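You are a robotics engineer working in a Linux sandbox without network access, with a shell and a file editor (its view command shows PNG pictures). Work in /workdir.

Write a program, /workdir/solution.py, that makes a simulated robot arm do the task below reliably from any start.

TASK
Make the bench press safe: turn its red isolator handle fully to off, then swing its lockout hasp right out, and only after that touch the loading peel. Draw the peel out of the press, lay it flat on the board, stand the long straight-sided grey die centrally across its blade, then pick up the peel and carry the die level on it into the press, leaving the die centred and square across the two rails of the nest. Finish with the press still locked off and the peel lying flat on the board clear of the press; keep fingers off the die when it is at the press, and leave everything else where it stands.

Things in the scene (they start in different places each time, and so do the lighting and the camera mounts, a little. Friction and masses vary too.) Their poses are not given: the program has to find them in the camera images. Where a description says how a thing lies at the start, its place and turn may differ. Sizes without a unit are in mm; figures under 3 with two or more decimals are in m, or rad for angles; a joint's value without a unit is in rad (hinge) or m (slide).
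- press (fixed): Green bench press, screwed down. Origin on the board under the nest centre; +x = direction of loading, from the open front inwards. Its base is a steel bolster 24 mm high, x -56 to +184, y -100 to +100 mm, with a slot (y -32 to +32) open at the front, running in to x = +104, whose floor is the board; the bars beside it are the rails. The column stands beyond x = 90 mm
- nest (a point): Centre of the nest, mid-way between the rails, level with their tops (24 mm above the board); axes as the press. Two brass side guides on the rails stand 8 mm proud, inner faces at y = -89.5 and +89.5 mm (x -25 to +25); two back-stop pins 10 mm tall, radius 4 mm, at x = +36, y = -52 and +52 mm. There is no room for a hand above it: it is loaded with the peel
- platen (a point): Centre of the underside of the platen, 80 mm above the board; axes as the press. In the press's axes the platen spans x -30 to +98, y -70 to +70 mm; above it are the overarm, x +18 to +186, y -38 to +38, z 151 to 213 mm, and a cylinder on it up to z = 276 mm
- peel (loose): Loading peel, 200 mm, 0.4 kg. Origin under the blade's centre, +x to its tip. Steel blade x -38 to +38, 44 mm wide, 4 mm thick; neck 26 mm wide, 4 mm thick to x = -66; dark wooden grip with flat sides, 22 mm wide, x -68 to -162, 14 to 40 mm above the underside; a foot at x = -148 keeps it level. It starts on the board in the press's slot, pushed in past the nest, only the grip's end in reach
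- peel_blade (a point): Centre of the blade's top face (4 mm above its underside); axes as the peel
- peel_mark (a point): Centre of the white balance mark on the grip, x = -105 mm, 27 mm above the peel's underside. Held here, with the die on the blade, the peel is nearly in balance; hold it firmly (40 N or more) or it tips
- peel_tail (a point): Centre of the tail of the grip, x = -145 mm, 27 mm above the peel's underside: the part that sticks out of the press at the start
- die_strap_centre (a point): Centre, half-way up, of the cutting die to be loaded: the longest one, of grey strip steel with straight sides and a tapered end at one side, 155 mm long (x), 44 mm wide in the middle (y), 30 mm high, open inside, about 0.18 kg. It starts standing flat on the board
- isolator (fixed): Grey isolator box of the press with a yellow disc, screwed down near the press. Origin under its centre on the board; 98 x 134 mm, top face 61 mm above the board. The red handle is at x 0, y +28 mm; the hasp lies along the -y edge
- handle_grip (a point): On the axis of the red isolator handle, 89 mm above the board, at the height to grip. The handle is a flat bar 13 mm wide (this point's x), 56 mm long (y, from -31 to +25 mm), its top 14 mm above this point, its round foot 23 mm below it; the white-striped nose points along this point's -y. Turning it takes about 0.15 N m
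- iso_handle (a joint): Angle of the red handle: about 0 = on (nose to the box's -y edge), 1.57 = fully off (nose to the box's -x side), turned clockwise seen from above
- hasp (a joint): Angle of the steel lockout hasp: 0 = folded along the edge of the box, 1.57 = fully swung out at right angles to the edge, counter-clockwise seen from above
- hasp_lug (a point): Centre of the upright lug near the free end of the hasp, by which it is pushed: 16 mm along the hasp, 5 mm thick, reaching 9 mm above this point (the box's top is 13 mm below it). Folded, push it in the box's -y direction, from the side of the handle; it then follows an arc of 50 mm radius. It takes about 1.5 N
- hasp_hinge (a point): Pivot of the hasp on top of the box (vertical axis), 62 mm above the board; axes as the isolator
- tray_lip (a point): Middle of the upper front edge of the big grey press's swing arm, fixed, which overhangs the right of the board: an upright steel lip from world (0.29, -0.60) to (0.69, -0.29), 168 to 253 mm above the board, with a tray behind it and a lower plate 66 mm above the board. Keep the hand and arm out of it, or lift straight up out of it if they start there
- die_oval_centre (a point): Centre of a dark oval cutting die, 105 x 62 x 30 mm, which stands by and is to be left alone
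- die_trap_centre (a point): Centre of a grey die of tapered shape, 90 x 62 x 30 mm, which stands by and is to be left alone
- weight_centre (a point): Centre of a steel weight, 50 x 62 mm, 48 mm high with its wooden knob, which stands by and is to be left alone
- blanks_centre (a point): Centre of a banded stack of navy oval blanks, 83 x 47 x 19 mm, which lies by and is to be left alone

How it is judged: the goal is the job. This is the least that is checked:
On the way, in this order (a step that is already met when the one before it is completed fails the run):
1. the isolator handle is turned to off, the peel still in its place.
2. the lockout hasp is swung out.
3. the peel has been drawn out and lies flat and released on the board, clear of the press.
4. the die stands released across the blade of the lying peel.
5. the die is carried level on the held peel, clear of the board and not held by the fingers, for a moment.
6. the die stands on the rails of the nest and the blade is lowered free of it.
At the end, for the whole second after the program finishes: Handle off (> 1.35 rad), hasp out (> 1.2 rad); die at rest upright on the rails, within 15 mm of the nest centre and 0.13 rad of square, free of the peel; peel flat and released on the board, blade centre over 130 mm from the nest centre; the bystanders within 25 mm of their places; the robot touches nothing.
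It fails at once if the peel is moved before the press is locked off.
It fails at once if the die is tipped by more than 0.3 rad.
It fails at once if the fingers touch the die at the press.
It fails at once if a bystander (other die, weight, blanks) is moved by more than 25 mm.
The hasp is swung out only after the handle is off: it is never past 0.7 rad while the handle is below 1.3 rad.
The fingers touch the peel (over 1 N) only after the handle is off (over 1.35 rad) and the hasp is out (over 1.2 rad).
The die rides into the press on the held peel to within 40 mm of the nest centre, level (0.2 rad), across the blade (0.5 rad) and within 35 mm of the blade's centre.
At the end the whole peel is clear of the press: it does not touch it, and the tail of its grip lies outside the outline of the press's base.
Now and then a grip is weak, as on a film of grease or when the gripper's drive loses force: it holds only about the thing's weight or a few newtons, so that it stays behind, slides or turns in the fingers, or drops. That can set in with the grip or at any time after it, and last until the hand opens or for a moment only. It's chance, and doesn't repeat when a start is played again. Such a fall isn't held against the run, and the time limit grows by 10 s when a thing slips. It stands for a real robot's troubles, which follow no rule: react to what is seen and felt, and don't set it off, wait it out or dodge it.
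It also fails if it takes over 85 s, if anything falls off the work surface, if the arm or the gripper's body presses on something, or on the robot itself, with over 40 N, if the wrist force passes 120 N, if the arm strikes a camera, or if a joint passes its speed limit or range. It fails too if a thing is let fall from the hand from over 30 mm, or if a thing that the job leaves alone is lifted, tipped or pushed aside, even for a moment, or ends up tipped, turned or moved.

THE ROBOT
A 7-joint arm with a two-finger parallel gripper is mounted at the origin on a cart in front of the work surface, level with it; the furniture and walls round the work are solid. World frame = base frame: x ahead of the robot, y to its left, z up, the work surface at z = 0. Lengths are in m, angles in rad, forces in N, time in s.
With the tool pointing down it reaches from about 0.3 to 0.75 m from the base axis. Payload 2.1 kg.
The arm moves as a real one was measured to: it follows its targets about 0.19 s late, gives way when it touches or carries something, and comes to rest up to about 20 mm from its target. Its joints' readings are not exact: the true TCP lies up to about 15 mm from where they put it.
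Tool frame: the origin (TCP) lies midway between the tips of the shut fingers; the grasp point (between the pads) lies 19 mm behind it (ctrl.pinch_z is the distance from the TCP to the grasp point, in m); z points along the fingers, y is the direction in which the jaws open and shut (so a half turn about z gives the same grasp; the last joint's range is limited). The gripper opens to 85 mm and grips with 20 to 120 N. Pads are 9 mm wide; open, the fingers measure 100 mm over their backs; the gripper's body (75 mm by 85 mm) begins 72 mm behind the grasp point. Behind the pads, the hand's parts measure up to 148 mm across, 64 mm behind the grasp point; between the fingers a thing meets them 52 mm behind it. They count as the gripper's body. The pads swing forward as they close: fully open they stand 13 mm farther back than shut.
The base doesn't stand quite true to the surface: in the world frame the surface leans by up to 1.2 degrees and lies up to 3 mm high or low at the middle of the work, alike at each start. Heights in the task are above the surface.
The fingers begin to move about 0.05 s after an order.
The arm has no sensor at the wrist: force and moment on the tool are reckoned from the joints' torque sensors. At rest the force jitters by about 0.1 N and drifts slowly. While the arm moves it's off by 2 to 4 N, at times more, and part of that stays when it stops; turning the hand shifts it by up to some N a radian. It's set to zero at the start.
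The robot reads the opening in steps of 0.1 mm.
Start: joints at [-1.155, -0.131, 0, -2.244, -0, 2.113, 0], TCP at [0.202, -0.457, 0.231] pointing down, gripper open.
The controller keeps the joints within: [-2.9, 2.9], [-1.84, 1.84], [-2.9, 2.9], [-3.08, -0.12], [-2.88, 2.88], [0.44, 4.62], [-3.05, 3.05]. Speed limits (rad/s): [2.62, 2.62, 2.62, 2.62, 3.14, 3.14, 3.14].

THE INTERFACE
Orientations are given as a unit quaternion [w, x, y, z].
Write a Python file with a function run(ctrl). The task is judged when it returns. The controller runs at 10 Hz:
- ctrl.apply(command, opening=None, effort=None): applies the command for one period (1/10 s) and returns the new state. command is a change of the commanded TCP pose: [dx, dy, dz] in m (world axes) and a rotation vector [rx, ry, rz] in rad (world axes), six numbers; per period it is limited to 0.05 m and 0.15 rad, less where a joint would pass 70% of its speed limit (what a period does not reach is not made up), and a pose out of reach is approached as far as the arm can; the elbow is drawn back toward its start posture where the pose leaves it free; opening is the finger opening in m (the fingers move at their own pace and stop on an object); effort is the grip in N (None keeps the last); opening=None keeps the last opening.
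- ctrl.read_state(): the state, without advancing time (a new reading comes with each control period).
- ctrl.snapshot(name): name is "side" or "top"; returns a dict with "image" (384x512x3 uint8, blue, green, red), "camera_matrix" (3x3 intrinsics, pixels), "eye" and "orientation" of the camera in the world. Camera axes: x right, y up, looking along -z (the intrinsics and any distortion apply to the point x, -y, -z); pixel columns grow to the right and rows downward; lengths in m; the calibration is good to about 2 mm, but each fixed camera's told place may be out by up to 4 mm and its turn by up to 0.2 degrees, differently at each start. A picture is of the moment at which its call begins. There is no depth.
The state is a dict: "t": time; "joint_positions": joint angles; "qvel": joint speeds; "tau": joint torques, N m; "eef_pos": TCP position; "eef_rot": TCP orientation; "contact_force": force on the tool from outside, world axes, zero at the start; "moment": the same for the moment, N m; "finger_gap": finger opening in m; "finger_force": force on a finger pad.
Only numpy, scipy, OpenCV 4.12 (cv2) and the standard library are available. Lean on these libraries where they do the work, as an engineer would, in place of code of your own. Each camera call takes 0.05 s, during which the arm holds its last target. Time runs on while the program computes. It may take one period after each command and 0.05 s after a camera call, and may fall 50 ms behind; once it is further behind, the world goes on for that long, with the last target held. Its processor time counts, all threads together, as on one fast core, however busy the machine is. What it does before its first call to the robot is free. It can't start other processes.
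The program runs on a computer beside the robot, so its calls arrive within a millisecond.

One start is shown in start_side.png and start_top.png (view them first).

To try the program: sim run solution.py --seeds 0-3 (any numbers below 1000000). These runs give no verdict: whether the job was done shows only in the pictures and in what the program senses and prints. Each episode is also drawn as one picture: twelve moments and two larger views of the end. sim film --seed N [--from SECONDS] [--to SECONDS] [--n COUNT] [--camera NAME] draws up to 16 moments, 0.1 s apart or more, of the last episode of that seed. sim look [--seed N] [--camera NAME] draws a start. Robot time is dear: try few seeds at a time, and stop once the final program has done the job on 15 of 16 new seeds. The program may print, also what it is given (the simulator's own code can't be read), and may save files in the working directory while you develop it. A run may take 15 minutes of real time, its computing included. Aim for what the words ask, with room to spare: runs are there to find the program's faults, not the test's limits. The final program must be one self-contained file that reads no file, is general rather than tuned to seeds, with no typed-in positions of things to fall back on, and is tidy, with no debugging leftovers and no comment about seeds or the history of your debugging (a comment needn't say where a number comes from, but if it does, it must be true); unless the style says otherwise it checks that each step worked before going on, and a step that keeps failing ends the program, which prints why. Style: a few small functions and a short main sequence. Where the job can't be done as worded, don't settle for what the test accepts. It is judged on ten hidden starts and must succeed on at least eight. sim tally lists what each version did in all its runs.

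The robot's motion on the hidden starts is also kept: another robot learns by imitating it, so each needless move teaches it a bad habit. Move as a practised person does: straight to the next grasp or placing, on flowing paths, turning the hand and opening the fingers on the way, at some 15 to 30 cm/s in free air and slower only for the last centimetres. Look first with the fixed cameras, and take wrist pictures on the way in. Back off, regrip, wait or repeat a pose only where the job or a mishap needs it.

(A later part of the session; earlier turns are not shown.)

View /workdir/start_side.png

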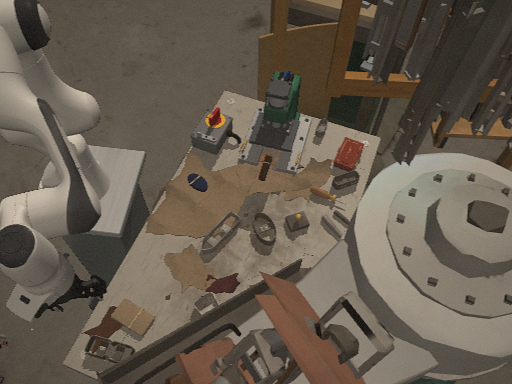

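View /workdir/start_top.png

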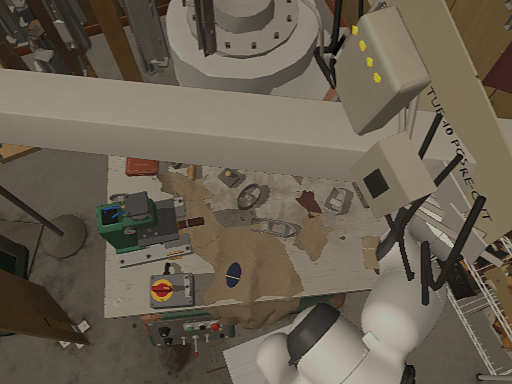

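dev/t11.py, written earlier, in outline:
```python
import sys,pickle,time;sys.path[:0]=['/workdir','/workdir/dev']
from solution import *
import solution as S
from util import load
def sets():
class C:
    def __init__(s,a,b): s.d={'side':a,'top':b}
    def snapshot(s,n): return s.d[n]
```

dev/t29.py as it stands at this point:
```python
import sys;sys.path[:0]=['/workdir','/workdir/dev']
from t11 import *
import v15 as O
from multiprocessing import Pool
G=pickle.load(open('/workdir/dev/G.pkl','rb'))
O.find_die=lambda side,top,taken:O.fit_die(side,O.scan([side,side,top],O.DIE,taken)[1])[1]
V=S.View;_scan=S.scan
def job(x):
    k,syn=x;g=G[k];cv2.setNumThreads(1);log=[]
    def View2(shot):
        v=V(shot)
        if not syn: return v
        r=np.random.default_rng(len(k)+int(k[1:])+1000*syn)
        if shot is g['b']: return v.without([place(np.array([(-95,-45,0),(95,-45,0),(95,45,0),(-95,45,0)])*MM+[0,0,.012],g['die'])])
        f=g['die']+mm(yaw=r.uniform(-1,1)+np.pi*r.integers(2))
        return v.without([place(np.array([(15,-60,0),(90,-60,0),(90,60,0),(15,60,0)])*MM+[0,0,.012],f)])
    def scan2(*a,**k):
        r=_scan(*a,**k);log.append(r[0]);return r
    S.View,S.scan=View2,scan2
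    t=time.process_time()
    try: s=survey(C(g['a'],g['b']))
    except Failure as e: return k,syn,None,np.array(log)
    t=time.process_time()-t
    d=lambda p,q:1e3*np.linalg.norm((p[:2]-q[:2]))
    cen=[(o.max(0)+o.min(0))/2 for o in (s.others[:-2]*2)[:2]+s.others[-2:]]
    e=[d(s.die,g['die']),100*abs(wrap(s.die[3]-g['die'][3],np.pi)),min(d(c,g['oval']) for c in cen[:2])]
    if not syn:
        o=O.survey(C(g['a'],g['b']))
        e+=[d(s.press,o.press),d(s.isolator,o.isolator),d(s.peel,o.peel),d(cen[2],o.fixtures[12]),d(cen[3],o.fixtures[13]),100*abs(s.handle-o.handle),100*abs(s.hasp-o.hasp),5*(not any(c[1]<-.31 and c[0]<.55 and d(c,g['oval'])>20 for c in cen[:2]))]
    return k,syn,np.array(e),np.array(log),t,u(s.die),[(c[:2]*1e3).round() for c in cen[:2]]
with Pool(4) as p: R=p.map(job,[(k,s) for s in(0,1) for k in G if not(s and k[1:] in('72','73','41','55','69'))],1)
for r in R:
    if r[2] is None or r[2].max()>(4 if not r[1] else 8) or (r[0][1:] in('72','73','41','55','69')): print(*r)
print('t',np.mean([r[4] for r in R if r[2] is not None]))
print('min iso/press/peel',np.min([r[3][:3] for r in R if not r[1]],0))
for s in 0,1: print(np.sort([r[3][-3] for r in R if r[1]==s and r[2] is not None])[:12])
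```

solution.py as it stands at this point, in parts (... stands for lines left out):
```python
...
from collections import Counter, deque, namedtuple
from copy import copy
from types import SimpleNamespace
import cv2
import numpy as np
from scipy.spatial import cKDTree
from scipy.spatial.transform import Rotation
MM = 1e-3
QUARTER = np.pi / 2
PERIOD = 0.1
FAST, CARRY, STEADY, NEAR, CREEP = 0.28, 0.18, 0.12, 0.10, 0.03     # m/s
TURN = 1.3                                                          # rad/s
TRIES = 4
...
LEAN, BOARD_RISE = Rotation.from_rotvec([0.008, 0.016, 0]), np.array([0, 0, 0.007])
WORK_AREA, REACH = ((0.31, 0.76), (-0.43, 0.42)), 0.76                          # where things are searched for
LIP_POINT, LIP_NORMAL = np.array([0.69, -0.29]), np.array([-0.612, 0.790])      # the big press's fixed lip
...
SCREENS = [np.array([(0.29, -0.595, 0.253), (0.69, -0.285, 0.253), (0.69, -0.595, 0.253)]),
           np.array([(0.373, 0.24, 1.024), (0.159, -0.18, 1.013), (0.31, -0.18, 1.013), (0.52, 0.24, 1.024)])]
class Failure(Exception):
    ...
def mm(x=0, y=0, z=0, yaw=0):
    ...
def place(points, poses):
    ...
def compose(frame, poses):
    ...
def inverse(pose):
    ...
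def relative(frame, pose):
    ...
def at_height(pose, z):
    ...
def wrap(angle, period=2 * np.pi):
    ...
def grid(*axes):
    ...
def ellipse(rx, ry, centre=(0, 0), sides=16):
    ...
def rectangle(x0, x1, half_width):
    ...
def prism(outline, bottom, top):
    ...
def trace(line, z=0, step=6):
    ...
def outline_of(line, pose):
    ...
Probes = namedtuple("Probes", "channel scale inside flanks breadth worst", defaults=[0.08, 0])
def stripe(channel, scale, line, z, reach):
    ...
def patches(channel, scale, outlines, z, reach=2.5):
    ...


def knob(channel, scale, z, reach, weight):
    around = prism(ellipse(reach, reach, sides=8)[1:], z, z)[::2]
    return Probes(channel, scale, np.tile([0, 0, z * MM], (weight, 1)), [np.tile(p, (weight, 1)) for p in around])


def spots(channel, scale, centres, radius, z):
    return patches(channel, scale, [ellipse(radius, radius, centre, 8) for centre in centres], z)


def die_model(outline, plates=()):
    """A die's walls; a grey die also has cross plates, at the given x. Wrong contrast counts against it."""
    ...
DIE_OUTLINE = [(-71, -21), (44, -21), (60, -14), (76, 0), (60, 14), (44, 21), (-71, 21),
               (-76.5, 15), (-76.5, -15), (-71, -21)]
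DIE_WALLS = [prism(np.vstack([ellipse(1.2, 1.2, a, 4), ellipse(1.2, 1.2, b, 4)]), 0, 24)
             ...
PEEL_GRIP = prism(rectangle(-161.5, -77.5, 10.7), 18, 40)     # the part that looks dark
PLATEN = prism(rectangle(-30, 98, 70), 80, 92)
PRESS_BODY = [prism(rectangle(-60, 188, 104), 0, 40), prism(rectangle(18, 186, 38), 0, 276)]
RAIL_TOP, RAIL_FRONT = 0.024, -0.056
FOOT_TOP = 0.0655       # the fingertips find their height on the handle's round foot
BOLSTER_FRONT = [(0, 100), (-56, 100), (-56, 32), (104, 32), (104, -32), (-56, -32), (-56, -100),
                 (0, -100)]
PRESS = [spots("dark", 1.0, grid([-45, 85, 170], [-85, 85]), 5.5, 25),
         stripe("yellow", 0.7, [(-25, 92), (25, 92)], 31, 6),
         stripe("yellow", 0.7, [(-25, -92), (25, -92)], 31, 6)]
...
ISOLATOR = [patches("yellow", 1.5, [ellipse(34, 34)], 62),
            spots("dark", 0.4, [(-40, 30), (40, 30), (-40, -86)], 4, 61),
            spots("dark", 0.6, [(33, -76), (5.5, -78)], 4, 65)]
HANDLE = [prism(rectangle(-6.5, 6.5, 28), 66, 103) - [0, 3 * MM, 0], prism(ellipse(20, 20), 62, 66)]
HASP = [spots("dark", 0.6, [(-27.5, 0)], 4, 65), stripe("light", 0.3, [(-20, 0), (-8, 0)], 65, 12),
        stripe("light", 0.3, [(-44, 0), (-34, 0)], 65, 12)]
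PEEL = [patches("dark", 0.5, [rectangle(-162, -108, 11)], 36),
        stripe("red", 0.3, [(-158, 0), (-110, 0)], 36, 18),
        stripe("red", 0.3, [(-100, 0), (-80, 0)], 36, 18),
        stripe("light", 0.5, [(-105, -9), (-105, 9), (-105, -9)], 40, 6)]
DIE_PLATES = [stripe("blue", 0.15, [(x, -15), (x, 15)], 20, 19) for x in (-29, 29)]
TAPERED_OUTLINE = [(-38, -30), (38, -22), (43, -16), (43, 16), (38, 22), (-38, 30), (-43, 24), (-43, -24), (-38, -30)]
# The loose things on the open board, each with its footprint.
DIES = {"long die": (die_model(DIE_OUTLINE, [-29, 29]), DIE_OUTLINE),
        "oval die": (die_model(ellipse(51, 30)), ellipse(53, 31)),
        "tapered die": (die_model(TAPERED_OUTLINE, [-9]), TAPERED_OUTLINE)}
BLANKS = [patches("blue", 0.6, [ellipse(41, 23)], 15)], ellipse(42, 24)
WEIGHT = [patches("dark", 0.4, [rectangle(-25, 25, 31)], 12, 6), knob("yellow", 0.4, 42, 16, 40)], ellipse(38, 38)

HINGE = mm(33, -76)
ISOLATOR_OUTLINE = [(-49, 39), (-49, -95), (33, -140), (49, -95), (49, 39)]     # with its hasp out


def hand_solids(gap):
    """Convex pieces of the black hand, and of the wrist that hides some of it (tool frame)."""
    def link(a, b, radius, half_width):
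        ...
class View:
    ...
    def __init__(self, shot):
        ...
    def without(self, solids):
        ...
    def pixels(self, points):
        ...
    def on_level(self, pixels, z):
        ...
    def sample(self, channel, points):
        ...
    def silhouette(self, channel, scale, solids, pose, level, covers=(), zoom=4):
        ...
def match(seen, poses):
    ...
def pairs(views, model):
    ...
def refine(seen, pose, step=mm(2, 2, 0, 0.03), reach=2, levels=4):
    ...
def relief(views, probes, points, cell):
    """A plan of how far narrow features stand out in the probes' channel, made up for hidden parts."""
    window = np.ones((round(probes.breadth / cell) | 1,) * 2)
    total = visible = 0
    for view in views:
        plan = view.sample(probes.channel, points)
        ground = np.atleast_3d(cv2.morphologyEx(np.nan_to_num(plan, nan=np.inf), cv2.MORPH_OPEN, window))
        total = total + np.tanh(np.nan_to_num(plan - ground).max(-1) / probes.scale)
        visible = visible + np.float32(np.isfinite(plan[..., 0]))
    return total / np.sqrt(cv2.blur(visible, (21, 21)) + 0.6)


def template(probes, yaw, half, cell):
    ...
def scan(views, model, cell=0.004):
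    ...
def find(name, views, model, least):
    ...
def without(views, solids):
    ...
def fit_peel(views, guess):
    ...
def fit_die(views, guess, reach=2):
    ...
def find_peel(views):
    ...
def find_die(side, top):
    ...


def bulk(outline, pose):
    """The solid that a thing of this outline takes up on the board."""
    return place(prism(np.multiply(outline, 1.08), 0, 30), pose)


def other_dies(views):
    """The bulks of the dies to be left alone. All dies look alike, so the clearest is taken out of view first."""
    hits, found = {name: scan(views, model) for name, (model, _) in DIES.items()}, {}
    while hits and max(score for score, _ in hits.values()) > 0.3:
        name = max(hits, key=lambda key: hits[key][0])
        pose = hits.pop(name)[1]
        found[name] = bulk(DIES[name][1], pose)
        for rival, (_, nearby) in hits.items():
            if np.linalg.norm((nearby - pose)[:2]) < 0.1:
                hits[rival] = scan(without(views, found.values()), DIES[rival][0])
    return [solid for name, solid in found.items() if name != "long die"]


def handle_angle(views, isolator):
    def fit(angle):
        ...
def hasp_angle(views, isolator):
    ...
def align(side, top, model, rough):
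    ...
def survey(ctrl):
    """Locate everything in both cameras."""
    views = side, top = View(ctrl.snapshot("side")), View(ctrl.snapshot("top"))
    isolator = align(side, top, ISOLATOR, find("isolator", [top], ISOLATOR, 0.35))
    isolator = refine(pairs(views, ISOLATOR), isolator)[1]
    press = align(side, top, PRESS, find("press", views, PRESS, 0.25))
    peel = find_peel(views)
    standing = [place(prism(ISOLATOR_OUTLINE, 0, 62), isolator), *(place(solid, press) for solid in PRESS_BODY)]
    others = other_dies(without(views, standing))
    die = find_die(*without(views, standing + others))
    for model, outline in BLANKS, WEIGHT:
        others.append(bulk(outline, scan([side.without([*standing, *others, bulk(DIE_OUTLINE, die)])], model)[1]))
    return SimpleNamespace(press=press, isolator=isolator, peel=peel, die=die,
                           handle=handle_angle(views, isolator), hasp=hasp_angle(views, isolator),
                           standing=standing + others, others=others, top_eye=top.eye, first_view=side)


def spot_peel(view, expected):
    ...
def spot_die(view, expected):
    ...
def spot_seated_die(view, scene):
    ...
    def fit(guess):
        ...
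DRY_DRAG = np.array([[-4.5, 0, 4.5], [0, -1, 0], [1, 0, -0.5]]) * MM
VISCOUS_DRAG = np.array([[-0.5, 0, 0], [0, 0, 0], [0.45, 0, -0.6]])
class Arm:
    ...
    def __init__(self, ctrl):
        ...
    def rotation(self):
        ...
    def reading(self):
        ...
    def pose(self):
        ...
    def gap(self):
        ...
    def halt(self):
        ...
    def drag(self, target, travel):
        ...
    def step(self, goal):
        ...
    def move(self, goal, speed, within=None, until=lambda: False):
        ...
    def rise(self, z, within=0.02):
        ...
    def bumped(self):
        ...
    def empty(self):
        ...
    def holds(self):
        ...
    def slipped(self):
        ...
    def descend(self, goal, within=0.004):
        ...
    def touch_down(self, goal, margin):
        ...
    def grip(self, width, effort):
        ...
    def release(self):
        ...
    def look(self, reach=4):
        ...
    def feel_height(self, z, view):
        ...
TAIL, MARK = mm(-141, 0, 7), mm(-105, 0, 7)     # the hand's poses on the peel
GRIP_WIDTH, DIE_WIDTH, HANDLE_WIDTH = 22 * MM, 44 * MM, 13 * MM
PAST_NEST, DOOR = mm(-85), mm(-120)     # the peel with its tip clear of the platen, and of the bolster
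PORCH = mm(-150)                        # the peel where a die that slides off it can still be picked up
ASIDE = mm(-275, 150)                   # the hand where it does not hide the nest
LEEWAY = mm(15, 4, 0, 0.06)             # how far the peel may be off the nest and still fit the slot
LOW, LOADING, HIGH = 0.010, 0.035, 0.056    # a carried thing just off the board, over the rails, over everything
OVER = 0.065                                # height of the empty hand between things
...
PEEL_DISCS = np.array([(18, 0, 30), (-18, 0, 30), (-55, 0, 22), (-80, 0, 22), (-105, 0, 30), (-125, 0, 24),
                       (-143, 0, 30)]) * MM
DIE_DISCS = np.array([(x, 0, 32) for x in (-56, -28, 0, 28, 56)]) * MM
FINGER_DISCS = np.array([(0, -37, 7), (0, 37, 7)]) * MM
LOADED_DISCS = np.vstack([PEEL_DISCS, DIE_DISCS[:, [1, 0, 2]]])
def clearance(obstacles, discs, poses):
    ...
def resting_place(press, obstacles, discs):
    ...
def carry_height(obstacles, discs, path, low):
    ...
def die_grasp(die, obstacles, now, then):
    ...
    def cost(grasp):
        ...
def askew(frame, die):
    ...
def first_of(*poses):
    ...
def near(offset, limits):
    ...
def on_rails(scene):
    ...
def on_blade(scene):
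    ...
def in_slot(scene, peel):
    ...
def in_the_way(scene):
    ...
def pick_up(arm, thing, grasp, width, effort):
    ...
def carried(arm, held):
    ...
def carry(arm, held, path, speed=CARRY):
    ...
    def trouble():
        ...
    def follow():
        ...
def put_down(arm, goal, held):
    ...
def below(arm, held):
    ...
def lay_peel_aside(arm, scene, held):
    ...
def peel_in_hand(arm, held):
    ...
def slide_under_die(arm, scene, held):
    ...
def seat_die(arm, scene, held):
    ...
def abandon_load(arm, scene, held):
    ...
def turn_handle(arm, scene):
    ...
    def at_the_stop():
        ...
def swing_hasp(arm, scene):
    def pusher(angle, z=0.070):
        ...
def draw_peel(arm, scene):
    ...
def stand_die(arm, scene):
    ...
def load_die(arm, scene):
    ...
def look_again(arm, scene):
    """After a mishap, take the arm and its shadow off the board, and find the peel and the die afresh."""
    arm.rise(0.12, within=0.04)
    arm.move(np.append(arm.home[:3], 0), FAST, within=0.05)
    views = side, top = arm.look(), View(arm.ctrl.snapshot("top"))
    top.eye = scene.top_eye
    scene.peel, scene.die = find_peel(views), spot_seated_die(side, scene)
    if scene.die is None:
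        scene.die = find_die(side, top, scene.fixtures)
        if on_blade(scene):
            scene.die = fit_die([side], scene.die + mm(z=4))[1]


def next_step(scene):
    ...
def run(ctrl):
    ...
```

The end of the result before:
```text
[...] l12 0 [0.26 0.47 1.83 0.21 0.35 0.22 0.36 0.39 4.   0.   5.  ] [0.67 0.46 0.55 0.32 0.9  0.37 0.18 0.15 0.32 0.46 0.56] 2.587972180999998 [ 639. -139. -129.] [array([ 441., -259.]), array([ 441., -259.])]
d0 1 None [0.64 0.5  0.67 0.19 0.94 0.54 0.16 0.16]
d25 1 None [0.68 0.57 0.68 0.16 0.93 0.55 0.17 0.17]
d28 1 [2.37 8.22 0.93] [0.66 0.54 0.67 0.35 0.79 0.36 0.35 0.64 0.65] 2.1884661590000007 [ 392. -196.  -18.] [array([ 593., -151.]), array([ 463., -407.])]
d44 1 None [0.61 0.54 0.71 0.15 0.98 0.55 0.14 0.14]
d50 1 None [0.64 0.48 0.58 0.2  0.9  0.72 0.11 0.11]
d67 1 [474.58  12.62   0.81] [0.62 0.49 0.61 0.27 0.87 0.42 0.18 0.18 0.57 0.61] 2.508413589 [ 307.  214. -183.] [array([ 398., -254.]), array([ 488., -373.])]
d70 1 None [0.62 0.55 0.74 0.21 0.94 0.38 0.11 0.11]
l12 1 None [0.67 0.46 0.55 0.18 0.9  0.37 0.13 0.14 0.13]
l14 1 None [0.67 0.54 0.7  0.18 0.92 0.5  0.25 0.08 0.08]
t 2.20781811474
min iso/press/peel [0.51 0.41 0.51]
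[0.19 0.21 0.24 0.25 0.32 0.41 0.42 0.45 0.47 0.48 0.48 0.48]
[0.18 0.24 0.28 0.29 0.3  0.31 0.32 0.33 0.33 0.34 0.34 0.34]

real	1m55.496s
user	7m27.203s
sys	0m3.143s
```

```bash
cd /workdir && python3 - <<'E'
s=open('solution.py').read()
def rep(a,b):
    global s
    assert s.count(a)==1,a
    s=s.replace(a,b)
def cut(a,b,new):
    global s
    i=s.index(a);j=s.index(b,i);s=s[:i]+new+s[j:]
cut('    others = other_dies(','    return SimpleNamespace','''    others = [bystander(side.without(standing), *BLANKS)]
    others += other_dies(without(views, standing + others))
    die = find_die(*without(views, standing + others))
    others.append(bystander(side.without([*standing, *others, bulk(DIE_OUTLINE, die)]), *WEIGHT))
''')
rep('''def other_dies(views):''','''def bystander(view, model, outline):
    return bulk(outline, scan([view], model)[1])


def other_dies(views):''')
rep("(21, 21)) + 0.6)","(21, 21)) + 0.25)")
open('solution.py','w').write(s)
s=open('dev/t29.py').read()
s=s.replace("(s.others[:-2]*2)[:2]+s.others[-2:]","(s.others[1:-1]*2)[:2]+[s.others[0],s.others[-1]]").replace("r[3][-3]","r[3][-2]")
open('dev/t29.py','w').write(s)
E
time OMP_NUM_THREADS=1 python3 dev/t29.py
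```

```text
d0 0 [0.15 0.09 1.03 0.29 0.15 0.57 0.28 0.27 8.   2.   0.  ] [0.64 0.5  0.67 0.61 0.63 0.94 0.54 0.63 0.68] 1.978681312 [ 555. -238.  -19.] [array([ 584., -136.]), array([ 450., -409.])]
d2 0 [  1.25   1.16   0.71   0.28   0.49   0.92   0.23 345.27   0.     2.     0.  ] [0.65 0.48 0.7  0.77 0.57 0.88 0.58 0.57 0.48] 1.917539924 [624. -98. -68.] [array([ 436., -228.]), array([ 465., -367.])]
d6 0 [0.26 0.22 0.52 0.22 0.29 0.78 0.04 0.16 0.   0.   5.  ] [0.66 0.54 0.58 0.75 0.74 0.99 0.34 0.16 0.74 0.71] 2.0185146680000003 [ 389. -277.  272.] [array([ 558., -179.]), array([ 558., -179.])]
d25 0 [  0.26   0.16   0.35   0.08   0.19   0.57   0.18 357.41   4.     0.     0.  ] [0.68 0.57 0.68 0.72 0.59 0.93 0.55 0.59 0.54] 2.1531528790000003 [ 489. -230. -137.] [array([ 635., -144.]), array([ 460., -388.])]
d30 0 [0.18 0.22 0.69 0.14 0.17 0.61 0.02 0.17 0.   2.   5.  ] [0.59 0.53 0.66 0.75 0.8  0.6  0.37 0.27 0.8  0.58] 2.285889910999998 [ 378. -321. -154.] [array([ 619., -172.]), array([ 619., -172.])]
d37 0 [0.24 0.34 3.29 0.11 0.15 0.28 0.24 0.07 0.   0.   5.  ] [0.69 0.51 0.68 0.55 0.65 0.79 0.25 0.23 0.65 0.71] 2.329060555999998 [ 523. -197.  198.] [array([ 611., -146.]), array([ 611., -146.])]
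d41 0 [0.03 0.16 1.14 0.27 0.04 0.5  0.52 0.53 0.   0.   0.  ] [0.65 0.5  0.59 0.53 0.24 0.94 0.51 0.24 0.66] 2.063053485999994 [ 667. -222. -282.] [array([ 462., -280.]), array([ 488., -383.])]
d45 0 [0.48 0.28 1.75 0.11 0.11 4.29 0.13 0.2  0.   0.   0.  ] [0.54 0.49 0.61 0.76 0.61 0.92 0.54 0.61 0.66] 2.118099579999999 [ 473. -232.  273.] [array([ 569., -152.]), array([ 453., -344.])]
d55 0 [  0.68   0.41   0.64   0.09   0.15   1.41   0.1  234.02   4.     2.     0.  ] [0.66 0.58 0.68 0.7  0.2  0.95 0.55 0.19 0.19 0.19 0.69] 2.6252880739999966 [ 692. -176. -173.] [array([ 411., -259.]), array([ 462., -391.])]
d59 0 [1.09 0.91 1.73 0.35 0.03 0.76 0.07 0.14 0.   0.   5.  ] [0.63 0.46 0.59 0.49 0.47 0.87 0.38 0.28 0.47 0.57] 2.3531978130000013 [ 641. -106.  234.] [array([ 394., -262.]), array([ 394., -262.])]
d61 0 [0.44 0.34 1.81 0.06 0.32 0.1  0.27 2.11 0.   4.   0.  ] [0.61 0.51 0.63 0.72 0.48 0.92 0.47 0.38 0.48 0.66] 2.395316936999997 [ 621. -202.  -29.] [array([ 463., -243.]), array([ 459., -390.])]
d62 0 [0.07 0.09 0.64 0.01 0.05 0.22 0.29 0.18 0.   0.   5.  ] [0.66 0.56 0.67 0.74 0.51 0.99 0.47 0.29 0.22 0.51 0.72] 2.644147617999998 [ 598. -193.  -13.] [array([ 400., -241.]), array([ 400., -241.])]
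d69 0 [0.85 0.28 0.92 0.11 0.1  0.37 0.21 0.42 0.   0.   0.  ] [0.67 0.62 0.69 0.67 0.5  0.97 0.7  0.5  0.71] 2.0706609249999985 [ 625. -256.   98.] [array([ 311., -288.]), array([ 450., -345.])]
d72 0 [0.1  0.03 0.57 0.24 0.04 0.43 0.17 0.48 0.   0.   0.  ] [0.53 0.5  0.63 0.72 0.26 0.95 0.72 0.25 0.25 0.7 ] 2.268230625000001 [ 534. -320. -203.] [array([ 576., -161.]), array([ 394., -360.])]
d73 0 [3.7  7.77 0.17 0.17 0.18 0.63 3.48 0.24 4.   0.   0.  ] [0.63 0.46 0.6  0.48 0.21 0.86 0.4  0.21 0.21 0.55] 2.2065190349999995 [ 601. -245. -145.] [array([ 429., -278.]), array([ 463., -391.])]
l12 0 [0.26 0.47 1.83 0.21 0.35 0.22 0.36 0.39 4.   0.   5.  ] [0.67 0.46 0.55 0.46 0.32 0.9  0.37 0.17 0.14 0.32 0.56] 2.3190854069999958 [ 639. -139. -129.] [array([ 441., -259.]), array([ 441., -259.])]
d25 1 None [0.68 0.57 0.68 0.72 0.16 0.93 0.55 0.17 0.17]
d28 1 [2.37 8.22 0.93] [0.66 0.54 0.67 0.64 0.35 0.79 0.36 0.35 0.65] 2.1588562499999995 [ 392. -196.  -18.] [array([ 593., -151.]), array([ 463., -407.])]
d44 1 None [0.61 0.54 0.71 0.76 0.18 0.98 0.55 0.14 0.14]
d70 1 None [0.62 0.55 0.74 0.78 0.21 0.94 0.38 0.11 0.11]
l14 1 None [0.67 0.54 0.7  0.76 0.25 0.92 0.5  0.09 0.09]
t 2.1537020187189535
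min iso/press/peel [0.51 0.41 0.51]
[0.19 0.21 0.24 0.25 0.32 0.41 0.42 0.45 0.47 0.48 0.48 0.48]
[0.24 0.26 0.28 0.29 0.29 0.29 0.3  0.31 0.32 0.33 0.33 0.34]

real	1m51.771s
user	7m13.178s
sys	0m5.119s
```

```bash
cd /workdir && cat > dev/t31.py <<'E'
import sys;sys.path[:0]=['/workdir','/workdir/dev']
from t11 import *
G=pickle.load(open('/workdir/dev/G.pkl','rb'));o=[]
for k in 'd2','d25':
    g=G[k];s=survey(C(g['a'],g['b']));side=View(g['a']).without(s.standing[:-1])
    print(s.others[-1].mean(0),u(s.isolator),u(s.press))
    im=g['a']['image'].copy();im[np.isnan(side.channels['dark'])]//=3;im=cv2.resize(im,None,fx=4,fy=4,interpolation=cv2.INTER_CUBIC)
    for q in side.pixels(s.others[-1]): cv2.circle(im,tuple((q*4+1.5).round().astype(int)),2,(0,255,0),-1)
    o.append(cv2.convertScaleAbs(im[250:1100,650:1550],alpha=1.4))
    ys=np.arange(-.45,.45,.004);xs=np.arange(.28,.8,.004)
    o.append(cv2.cvtColor(cv2.resize(np.vstack([np.uint8(np.clip(200*relief([side],p,grid(xs,ys,[p.inside[0,2]]).reshape(len(xs),-1,3),.004),0,255)) for p in WEIGHT[0]]),(900,850)),cv2.COLOR_GRAY2BGR))
cv2.imwrite('/tmp/c.png',np.vstack([np.hstack(o[:2]),np.hstack(o[2:])]))
E
python3 dev/t31.py
```

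View /tmp/c.png

```text
[ 0.5  -0.28  0.02] [384. 275. -32.] [581. 207. 144.]
[ 0.41 -0.17  0.02] [392. 316. -32.] [589. 230. 147.]
```

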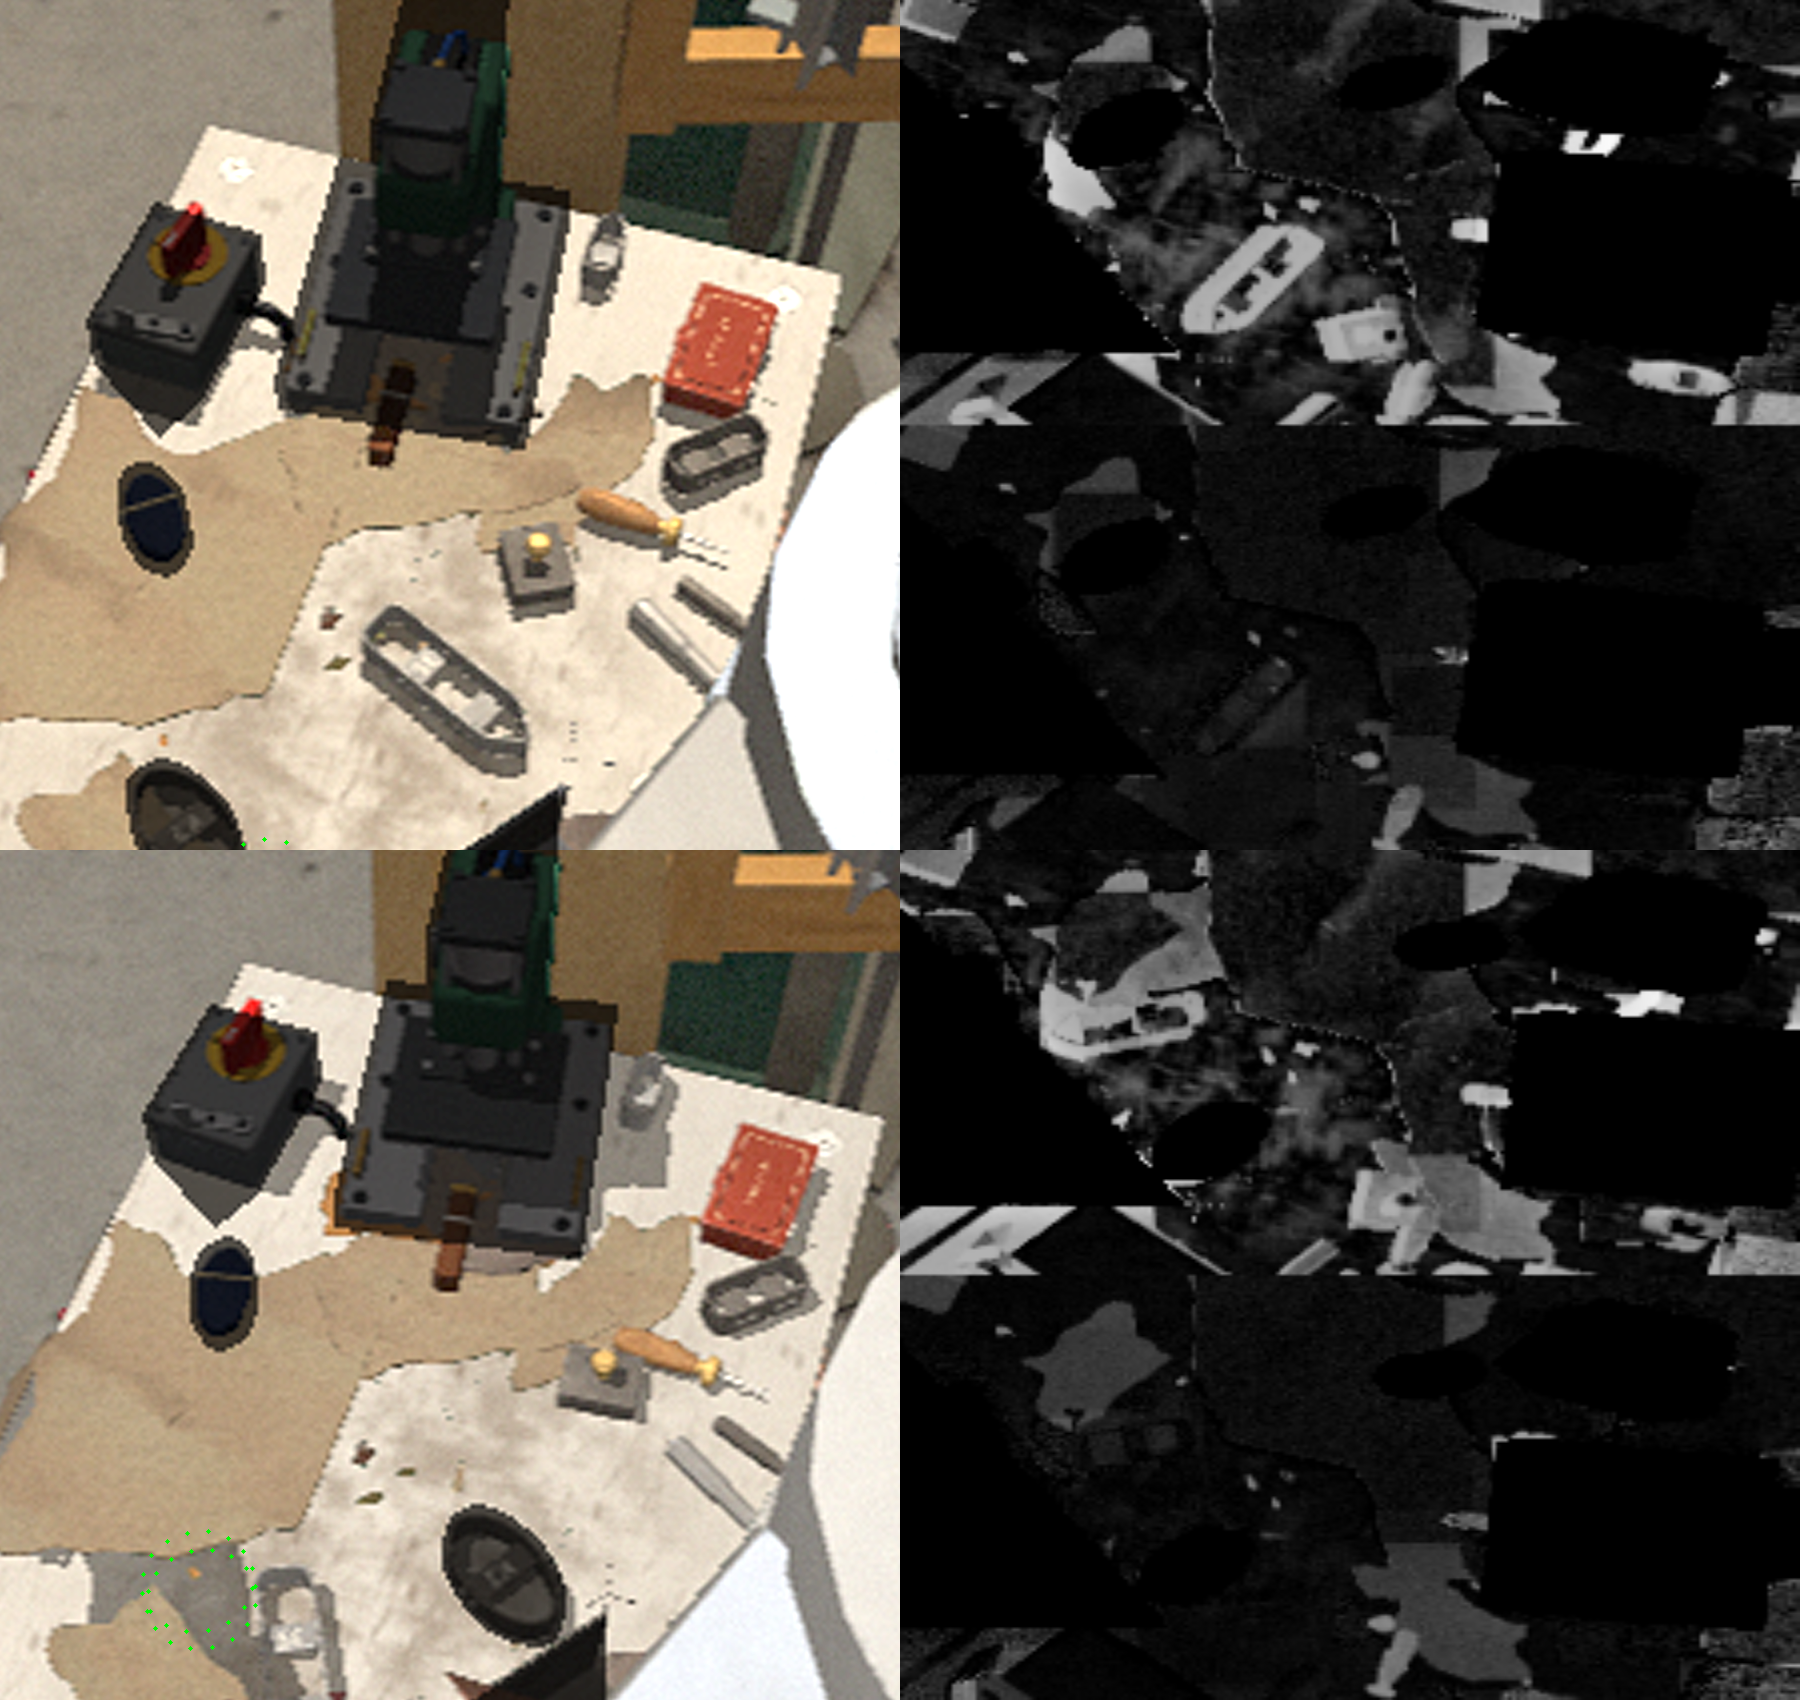

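```bash
cd /workdir && cat > dev/t32.py <<'E'
import sys;sys.path[:0]=['/workdir','/workdir/dev']
from t11 import *
from multiprocessing import Pool
G=pickle.load(open('/workdir/dev/G.pkl','rb'))
B=WEIGHT[0][0];K=lambda r,re,n,s=.4,z=42:patches("yellow",s,[ellipse(r,r,sides=8)]*n,z,re)
MS=[WEIGHT[0],[B,K(9,5,4)],[B,K(10,5,5)],[B,K(10,5,8)],[B,K(10,6,8,.6)],[B._replace(worst=-1),K(10,5,8)._replace(worst=-1)]]
def job(k):
    cv2.setNumThreads(1);g=G[k];s=survey(C(g['a'],g['b']));v=View(g['a']).without(s.standing[:-1]+[bulk(DIE_OUTLINE,s.die)]);o=[]
    for m in MS:
        sc,p=scan([v],m);ok=.64<p[0]<.75 and -.08<p[1]<.05
        o.append((sc,ok,scan([v.without([bulk(ellipse(40,40),p),place(prism(ellipse(20,20),30,50),p)])],m)[0]))
    return o
with Pool(4) as p: A=np.array(p.map(job,list(G)))
print(A[...,1].sum(0),len(A));print(np.sort((A[...,0]-A[...,2])*A[...,1],0)[[0,1,2,5,40]])
E
OMP_NUM_THREADS=1 python3 dev/t32.py
```

```text
[79. 81. 81. 81. 81. 81.] 81
[[-0.    0.09  0.16  0.16  0.14  0.16]
 [ 0.    0.14  0.21  0.18  0.16  0.16]
 [ 0.03  0.15  0.21  0.19  0.17  0.19]
 [ 0.07  0.16  0.21  0.22  0.18  0.21]
 [ 0.23  0.23  0.28  0.28  0.25  0.27]]
```

```bash
cd /workdir && python3 - <<'E'
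s=open('solution.py').read()
def rep(a,b):
    global s
    assert s.count(a)==1,a
    s=s.replace(a,b)
def cut(a,b,new):
    global s
    i=s.index(a);j=s.index(b,i);s=s[:i]+new+s[j:]
cut('def knob(','def spots(','')
cut('WEIGHT = ','\nHINGE','''WEIGHT = [patches("dark", 0.4, [rectangle(-25, 25, 31)], 12, 6),
          patches("yellow", 0.4, [ellipse(10, 10, sides=8)] * 5, 42, 5)], ellipse(36, 36)
''')
rep('''                           standing=standing + others, others=others, top_eye=top.eye, first_view=side)
''','''                           standing=standing + others, top_eye=top.eye, first_view=side,
                           clutter=np.vstack([outline_of(ISOLATOR_OUTLINE, isolator), *others]))
''')
rep('find_die(side, top, scene.fixtures)','find_die(*without(views, scene.standing))')
open('solution.py','w').write(s)
E
sed -n 1,36p solution.py; sed -n 92,165p solution.py; sed -n 190,440p solution.py; awk 'length>120' solution.py
```

```text
"""Lock off the bench press, then load the long die into its nest with the peel.

A pose is (x, y, z, yaw) in the board frame: the world frame, levelled with the board.
Things and the hand are both located in the side camera, so that its errors cancel; the
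hand's height is found by touch. The hand's jaws open at right angles to its yaw.
"""
from collections import Counter, deque, namedtuple
from copy import copy
from types import SimpleNamespace

import cv2
import numpy as np
from scipy.spatial import cKDTree
from scipy.spatial.transform import Rotation

MM = 1e-3
QUARTER = np.pi / 2
PERIOD = 0.1
FAST, CARRY, STEADY, NEAR, CREEP = 0.28, 0.18, 0.12, 0.10, 0.03     # m/s
TURN = 1.3                                                          # rad/s
TRIES = 4

# The lean of the board in the world frame, measured by stereo on its markings.
LEAN, BOARD_RISE = Rotation.from_rotvec([0.008, 0.016, 0]), np.array([0, 0, 0.007])
WORK_AREA, REACH = ((0.31, 0.76), (-0.43, 0.42)), 0.76                          # where things are searched for
LIP_POINT, LIP_NORMAL = np.array([0.69, -0.29]), np.array([-0.612, 0.790])      # the big press's fixed lip
# Furniture that hides some of the board: the tray behind the lip, and an overhead beam (found by parallax).
SCREENS = [np.array([(0.29, -0.595, 0.253), (0.69, -0.285, 0.253), (0.69, -0.595, 0.253)]),
           np.array([(0.373, 0.24, 1.024), (0.159, -0.18, 1.013), (0.31, -0.18, 1.013), (0.52, 0.24, 1.024)])]


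class Failure(Exception):
    """The job cannot go on."""


# ---------------------------------------------------------------- geometry
    """Evenly spaced points along a polyline given in mm, and its right-hand normals."""
    points, normals = [], []
    for a, b in zip(np.array(line, float), np.array(line[1:], float)):
        length = np.linalg.norm(b - a)
        count = max(1, round(length / step))
        points += [(*(a + (b - a) * (i + 0.5) / count), z) for i in range(count)]
        normals += [((b - a)[1] / length, (a - b)[0] / length, 0)] * count
    return np.array(points) * MM, np.array(normals)


def outline_of(line, pose):
    return place(trace(line)[0], pose)


# ---------------------------------------------------------------- what things look like

# A colour channel should be higher at each `inside` point than at its `flanks`, by about `scale`,
# on a feature no wider than `breadth`. A probe scores from `worst` to 1.
Probes = namedtuple("Probes", "channel scale inside flanks breadth worst", defaults=[0.08, 0])


def stripe(channel, scale, line, z, reach):
    points, normals = trace(line, z)
    flanks = [points + side * reach * MM * normals for side in (-1, 1)]
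    return Probes(channel, scale, points, flanks, 2 * reach * MM)


def patches(channel, scale, outlines, z, reach=2.5):
    points, normals = map(np.vstack, zip(*[trace(outline, z) for outline in outlines]))
    return Probes(channel, scale, points - reach * MM * normals, [points + reach * MM * normals])


def spots(channel, scale, centres, radius, z):
    return patches(channel, scale, [ellipse(radius, radius, centre, 8) for centre in centres], z)


def die_model(outline, plates=()):
    """A die's walls; a grey die also has cross plates, at the given x. Wrong contrast counts against it."""
    model = [stripe("steel", 0.12, outline, 15, 9)]
    if plates:
        model += [stripe("blue", 0.04, outline, 15, 9)]
        model += [stripe("blue", 0.05, [(x, -15), (x, 15)], 20, 20) for x in plates]
    return [probes._replace(worst=-1) for probes in model]


DIE_OUTLINE = [(-71, -21), (44, -21), (60, -14), (76, 0), (60, 14), (44, 21), (-71, 21),
               (-76.5, 15), (-76.5, -15), (-71, -21)]
DIE_WALLS = [prism(np.vstack([ellipse(1.2, 1.2, a, 4), ellipse(1.2, 1.2, b, 4)]), 0, 24)
             for a, b in zip(DIE_OUTLINE, DIE_OUTLINE[1:])]
PEEL_GRIP = prism(rectangle(-161.5, -77.5, 10.7), 18, 40)     # the part that looks dark
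PLATEN = prism(rectangle(-30, 98, 70), 80, 92)
PRESS_BODY = [prism(rectangle(-60, 188, 104), 0, 40), prism(rectangle(18, 186, 38), 0, 276)]
RAIL_TOP, RAIL_FRONT = 0.024, -0.056
FOOT_TOP = 0.0655       # the fingertips find their height on the handle's round foot
BOLSTER_FRONT = [(0, 100), (-56, 100), (-56, 32), (104, 32), (104, -32), (-56, -32), (-56, -100),
                 (0, -100)]

PRESS = [spots("dark", 1.0, grid([-45, 85, 170], [-85, 85]), 5.5, 25),
         stripe("yellow", 0.7, [(-25, 92), (25, 92)], 31, 6),
         stripe("yellow", 0.7, [(-25, -92), (25, -92)], 31, 6)]
# The isolator's origin is taken on the axis of its handle.
ISOLATOR = [patches("yellow", 1.5, [ellipse(34, 34)], 62),
            spots("dark", 0.4, [(-40, 30), (40, 30), (-40, -86)], 4, 61),
            spots("dark", 0.6, [(33, -76), (5.5, -78)], 4, 65)]
HANDLE = [prism(rectangle(-6.5, 6.5, 28), 66, 103) - [0, 3 * MM, 0], prism(ellipse(20, 20), 62, 66)]
HASP = [spots("dark", 0.6, [(-27.5, 0)], 4, 65), stripe("light", 0.3, [(-20, 0), (-8, 0)], 65, 12),
        stripe("light", 0.3, [(-44, 0), (-34, 0)], 65, 12)]
PEEL = [patches("dark", 0.5, [rectangle(-162, -108, 11)], 36),
        stripe("red", 0.3, [(-158, 0), (-110, 0)], 36, 18),
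        stripe("red", 0.3, [(-100, 0), (-80, 0)], 36, 18),
        stripe("light", 0.5, [(-105, -9), (-105, 9), (-105, -9)], 40, 6)]
DIE_PLATES = [stripe("blue", 0.15, [(x, -15), (x, 15)], 20, 19) for x in (-29, 29)]
TAPERED_OUTLINE = [(-38, -30), (38, -22), (43, -16), (43, 16), (38, 22), (-38, 30), (-43, 24), (-43, -24), (-38, -30)]
# The loose things on the open board, each with its footprint.
    finger = [link(inner, knuckle, 5, 15.5), link(outer, elbow, 6.3, 4), link(elbow, heel, 6.3, 11.7),
              link(heel, knuckle, 4.6, 8.3), link(knuckle, knuckle + [0, 37], 3.4, 6)]
    body = [prism(ellipse(36.6, 36.6), -189, -151),
            np.vstack([prism(rectangle(-20, 20, 14.6), -151, -106), prism(rectangle(-11.5, 11.5, 39), -151, -123)])]
    wrist = [prism(ellipse(43, 43, sides=24), -242, -201.4),
             place(prism(rectangle(0, 85, 25), -232, -207), mm(yaw=QUARTER / 2))]
    return body + finger + [piece * [1, -1, 1] for piece in finger], wrist


# ---------------------------------------------------------------- vision

class View:
    """One camera picture, as colour channels that depend little on the lighting. Hidden parts read as NaN."""

    def __init__(self, shot):
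        self.eye = LEAN.inv().apply(shot["eye"]) - BOARD_RISE
        axes = (LEAN.inv() * Rotation.from_quat(np.roll(shot["orientation"], -1))).as_matrix()
        self.matrix = shot["camera_matrix"] @ (axes * [1, -1, -1]).T
        blue, green, red = cv2.split(np.log(shot["image"].astype(np.float32) + 10))
        light = (blue + green + red) / 3
        self.channels = {"light": light, "dark": -light, "red": red - green, "blue": blue - red,
                         "yellow": np.minimum(red, green) - blue,
                         "steel": cv2.merge([-light, 2.5 * (blue - red)]),      # darker or greyer
                         "either": cv2.merge([-light, light])}                  # darker or lighter
        self.channels = self.without(SCREENS).channels

    def without(self, solids):
        """A copy in which whatever these convex solids cover is hidden."""
        view = copy(self)
        view.channels = {name: channel.copy() for name, channel in self.channels.items()}
        for solid in solids:
            hull = cv2.convexHull(np.int32(self.pixels(solid).round()))
            for channel in view.channels.values():
                cv2.fillConvexPoly(channel, hull, (np.nan, np.nan))
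        return view

    def pixels(self, points):
        rays = (points - self.eye) @ self.matrix.T
        return (rays[..., :2] / rays[..., 2:]).astype(np.float32)

    def on_level(self, pixels, z):
        rays = np.c_[pixels, np.ones(len(pixels))] @ np.linalg.inv(self.matrix).T
        return self.eye + rays * (z - self.eye[2]) / rays[:, 2:]

    def sample(self, channel, points):
        return np.atleast_3d(cv2.remap(self.channels[channel], self.pixels(points), None, cv2.INTER_LINEAR,
                                       borderMode=cv2.BORDER_REPLICATE))

    def silhouette(self, channel, scale, solids, pose, level, covers=(), zoom=4):
        """Probes along the outline of convex solids, in the frame `pose` and `level` above it."""
        corners = self.pixels(np.vstack(solids))
        origin = np.floor(corners.min(0)) - 4
        mask = np.zeros(((np.ptp(corners, axis=0) + 10) * zoom).astype(int)[::-1], np.uint8)
        for group, value in (solids, 255), (covers, 0):
            for solid in group:
                hull = cv2.convexHull(np.int32((self.pixels(solid) - origin) * zoom * 16))
                cv2.fillConvexPoly(mask, hull, value, shift=4)
        rim = np.vstack(cv2.findContours(mask, cv2.RETR_LIST, cv2.CHAIN_APPROX_NONE)[0])[::zoom, 0]
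        blurred = cv2.GaussianBlur(np.float32(mask), (0, 0), zoom / 2)
        inward = np.stack(np.gradient(blurred)[::-1], -1)[rim[:, 1], rim[:, 0]]
        inward /= np.linalg.norm(inward, axis=1, keepdims=True) + 1e-6
        inside, outside = (place(self.on_level(rim / zoom + origin + side * inward, pose[2] + level), inverse(pose))
                           for side in (0.7, -0.9))
        return Probes(channel, scale, inside, [outside])


def match(seen, poses):
    """How well a thing fits at each pose, 1 at best and less if partly hidden. `seen` pairs views with probes."""
    scores = []
    for view, probes in seen:
        around = np.max([view.sample(probes.channel, place(flank, poses)) for flank in probes.flanks], axis=0)
        contrast = view.sample(probes.channel, place(probes.inside, poses)) - around
        scores.append(np.tanh(contrast.max(-1) / probes.scale).clip(probes.worst))
    scores = np.hstack(scores)
    return np.nansum(scores, 1) / np.sqrt(np.isfinite(scores).sum(1).clip(1) * scores.shape[1])


def pairs(views, model):
    return [(view, probes) for view in views for probes in model]


def refine(seen, pose, step=mm(2, 2, 0, 0.03), reach=2, levels=4):
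    """The best fit near `pose`, on ever finer grids. Returns its score and pose."""
    pivot = np.vstack([probes.inside for _, probes in seen]).mean(0)
    for _ in range(levels):
        counts = np.where(step, reach, 0)
        shifts = grid(*[np.arange(-n, n + 1) for n in counts]) * step
        shifts[:, :3] += pivot - place([pivot], shifts * [0, 0, 0, 1])[:, 0]
        poses = compose(pose, shifts)
        scores = match(seen, poses)
        pose, step, reach = poses[scores.argmax()], step / 2, 1
    return scores.max(), pose


def relief(views, probes, points, cell):
    """A plan of how far narrow features stand out in the probes' channel, made up for hidden parts."""
    window = np.ones((round(probes.breadth / cell) | 1,) * 2)
    total = visible = 0
    for view in views:
        plan = view.sample(probes.channel, points)
        ground = np.atleast_3d(cv2.morphologyEx(np.nan_to_num(plan, nan=np.inf), cv2.MORPH_OPEN, window))
        total = total + np.tanh(np.nan_to_num(plan - ground).max(-1) / probes.scale)
        visible = visible + np.float32(np.isfinite(plan[..., 0]))
    return total / np.sqrt(cv2.blur(visible, (21, 21)) + 0.25)


def template(probes, yaw, half, cell):
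    """The probes as a correlation kernel."""
    kernel = np.zeros((2 * half + 1,) * 2, np.float32)
    for points, weight in [(probes.inside, 1)] + [(flank, -1 / len(probes.flanks)) for flank in probes.flanks]:
        cells = np.rint(place(points, mm(yaw=yaw))[:, :2] / cell).astype(int) + half
        np.add.at(kernel, tuple(cells.T), weight)
    return kernel


def scan(views, model, cell=0.004):
    """Search the board for a thing, coarsely, then closely at the likeliest places. Returns score and pose."""
    half = int(max(np.linalg.norm(probes.inside[:, :2], axis=1).max() for probes in model) / cell) + 6
    xs, ys = (np.arange(low - half * cell, high + half * cell, cell) for low, high in WORK_AREA)
    plans = [relief(views, probes, grid(xs, ys, [probes.inside[0, 2]]).reshape(len(xs), -1, 3), cell)
             for probes in model]
    centres = grid(xs[half:-half], ys[half:-half])
    reachable, found = np.linalg.norm(centres, axis=1) < REACH, []
    for yaw in np.arange(-np.pi, np.pi, 0.1):
        response = sum(cv2.matchTemplate(plan, template(probes, yaw, half, cell), cv2.TM_CCORR)
                       for plan, probes in zip(plans, model))
        peaks = np.flatnonzero((response == cv2.dilate(response, np.ones((5, 5)))).ravel() & reachable)
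        found += [(response.flat[i], *centres[i], 0, yaw) for i in peaks[response.flat[peaks].argsort()[-5:]]]
    by_place = {(hit[1] // 0.04, hit[2] // 0.04): hit for hit in sorted(found)}     # the best hit in each square
    likeliest = {*sorted(found)[-12:], *sorted(by_place.values())[-10:]}
    fits = [refine(pairs(views, model), np.array(hit[1:]), levels=2) for hit in likeliest]
    return refine(pairs(views, model), max(fits, key=lambda fit: fit[0])[1])


def find(name, views, model, least):
    score, pose = scan(views, model)
    if score < least:
        raise Failure(f"cannot see the {name}")
    return pose


def without(views, solids):
    return [view.without(solids) for view in views]


def fit_peel(views, guess):
    """Refine the peel's pose on the exact outline of its grip, and on its colours."""
    outlines = [(view, view.silhouette("dark", 0.6, [place(PEEL_GRIP, guess)], guess, 0.03)) for view in views]
    return refine(outlines + pairs(views, PEEL[1:]), guess, mm(1.5, 1.5, 0, 0.015))[1]


def fit_die(views, guess, reach=2):
    """Refine the die's pose on the exact outline of its walls, and on its cross plates."""
    walls = [place(wall, guess) for wall in DIE_WALLS]
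    outlines = [(view, view.silhouette("steel", 0.4, walls, guess, 0.012)) for view in views]
    return refine(outlines + pairs(views, DIE_PLATES), guess, reach=reach)


def find_peel(views):
    return fit_peel(views, find("peel", views, PEEL, 0.3))


def find_die(side, top):
    """The long die. The side view counts double in the last fit, as it also locates the hand."""
    return fit_die([side, side, top], find("long die", [side, top], DIES["long die"][0], 0.18))[1]


def bulk(outline, pose):
    """The solid that a thing of this outline takes up on the board."""
    return place(prism(np.multiply(outline, 1.08), 0, 30), pose)


def bystander(view, model, outline):
    return bulk(outline, scan([view], model)[1])


def other_dies(views):
    """The bulks of the dies to be left alone. All dies look alike, so the clearest is taken out of view first."""
    hits, found = {name: scan(views, model) for name, (model, _) in DIES.items()}, {}
    while hits and max(score for score, _ in hits.values()) > 0.3:
        name = max(hits, key=lambda key: hits[key][0])
        pose = hits.pop(name)[1]
        found[name] = bulk(DIES[name][1], pose)
        for rival, (_, nearby) in hits.items():
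            if np.linalg.norm((nearby - pose)[:2]) < 0.1:
                hits[rival] = scan(without(views, found.values()), DIES[rival][0])
    return [solid for name, solid in found.items() if name != "long die"]


def handle_angle(views, isolator):
    def fit(angle):
        solids = [place(solid, isolator - mm(yaw=angle)) for solid in HANDLE]
        return match([(view, view.silhouette("red", 1, solids, isolator, 0.08)) for view in views], [isolator])[0]

    return max(np.arange(0, 1.6, 0.04), key=fit)


def hasp_angle(views, isolator):
    angles = np.arange(0, 1.6, 0.02)
    poses = compose(isolator, HINGE) + np.outer(angles, mm(yaw=1))
    return angles[match(pairs(views, HASP), poses).argmax()]


def align(side, top, model, rough):
    """A thing's pose in the side view. The top camera is shifted so that it sees it there too."""
    pose = refine(pairs([side], model), rough, reach=(13, 13, 0, 1))[1]
    top.eye += (pose - refine(pairs([top], model), pose, mm(2, 2), reach=13)[1])[:3]
    return pose


def survey(ctrl):
    """Locate everything in both cameras."""
    views = side, top = View(ctrl.snapshot("side")), View(ctrl.snapshot("top"))
    isolator = align(side, top, ISOLATOR, find("isolator", [top], ISOLATOR, 0.35))
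    isolator = refine(pairs(views, ISOLATOR), isolator)[1]
    press = align(side, top, PRESS, find("press", views, PRESS, 0.25))
    peel = find_peel(views)
    standing = [place(prism(ISOLATOR_OUTLINE, 0, 62), isolator), *(place(solid, press) for solid in PRESS_BODY)]
    others = [bystander(side.without(standing), *BLANKS)]
    others += other_dies(without(views, standing + others))
    die = find_die(*without(views, standing + others))
    others.append(bystander(side.without([*standing, *others, bulk(DIE_OUTLINE, die)]), *WEIGHT))
    return SimpleNamespace(press=press, isolator=isolator, peel=peel, die=die,
                           handle=handle_angle(views, isolator), hasp=hasp_angle(views, isolator),
                           standing=standing + others, top_eye=top.eye, first_view=side,
                           clutter=np.vstack([outline_of(ISOLATOR_OUTLINE, isolator), *others]))


def spot_peel(view, expected):
    """The peel's pose, if it is seen near where it should be."""
    score, pose = refine(pairs([view], PEEL), expected, mm(3, 3, 0, 0.06), reach=(18, 3, 0, 2), levels=2)
    return fit_peel([view], pose) if score > 0.28 else None


def spot_die(view, expected):
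    """The die's pose, if it is seen near where it should be."""
    score, pose = fit_die([view], expected, reach=5)
    return pose if score > 0.42 else None


def spot_seated_die(view, scene):
    """The die's pose, if it is seen on the rails, where the platen hides its back."""
    def fit(guess):
        walls = [place(wall, guess) for wall in DIE_WALLS]
        outline = view.silhouette("either", 0.4, walls, guess, 0.012, [place(PLATEN, scene.press)])
        return *refine([(view, outline)], guess, mm(2, 2, 0, 0.03), reach=(4, 6, 0, 4)), outline

    guesses = compose(scene.press, grid([0, -0.02, -0.04], [0], [RAIL_TOP], [-QUARTER, QUARTER]))
    score, pose, outline = max(map(fit, guesses), key=lambda hit: hit[0])
    when_empty = match([(scene.first_view, outline)], [pose])[0]
    return pose if score > max(0.3, when_empty + 0.12) else None
```

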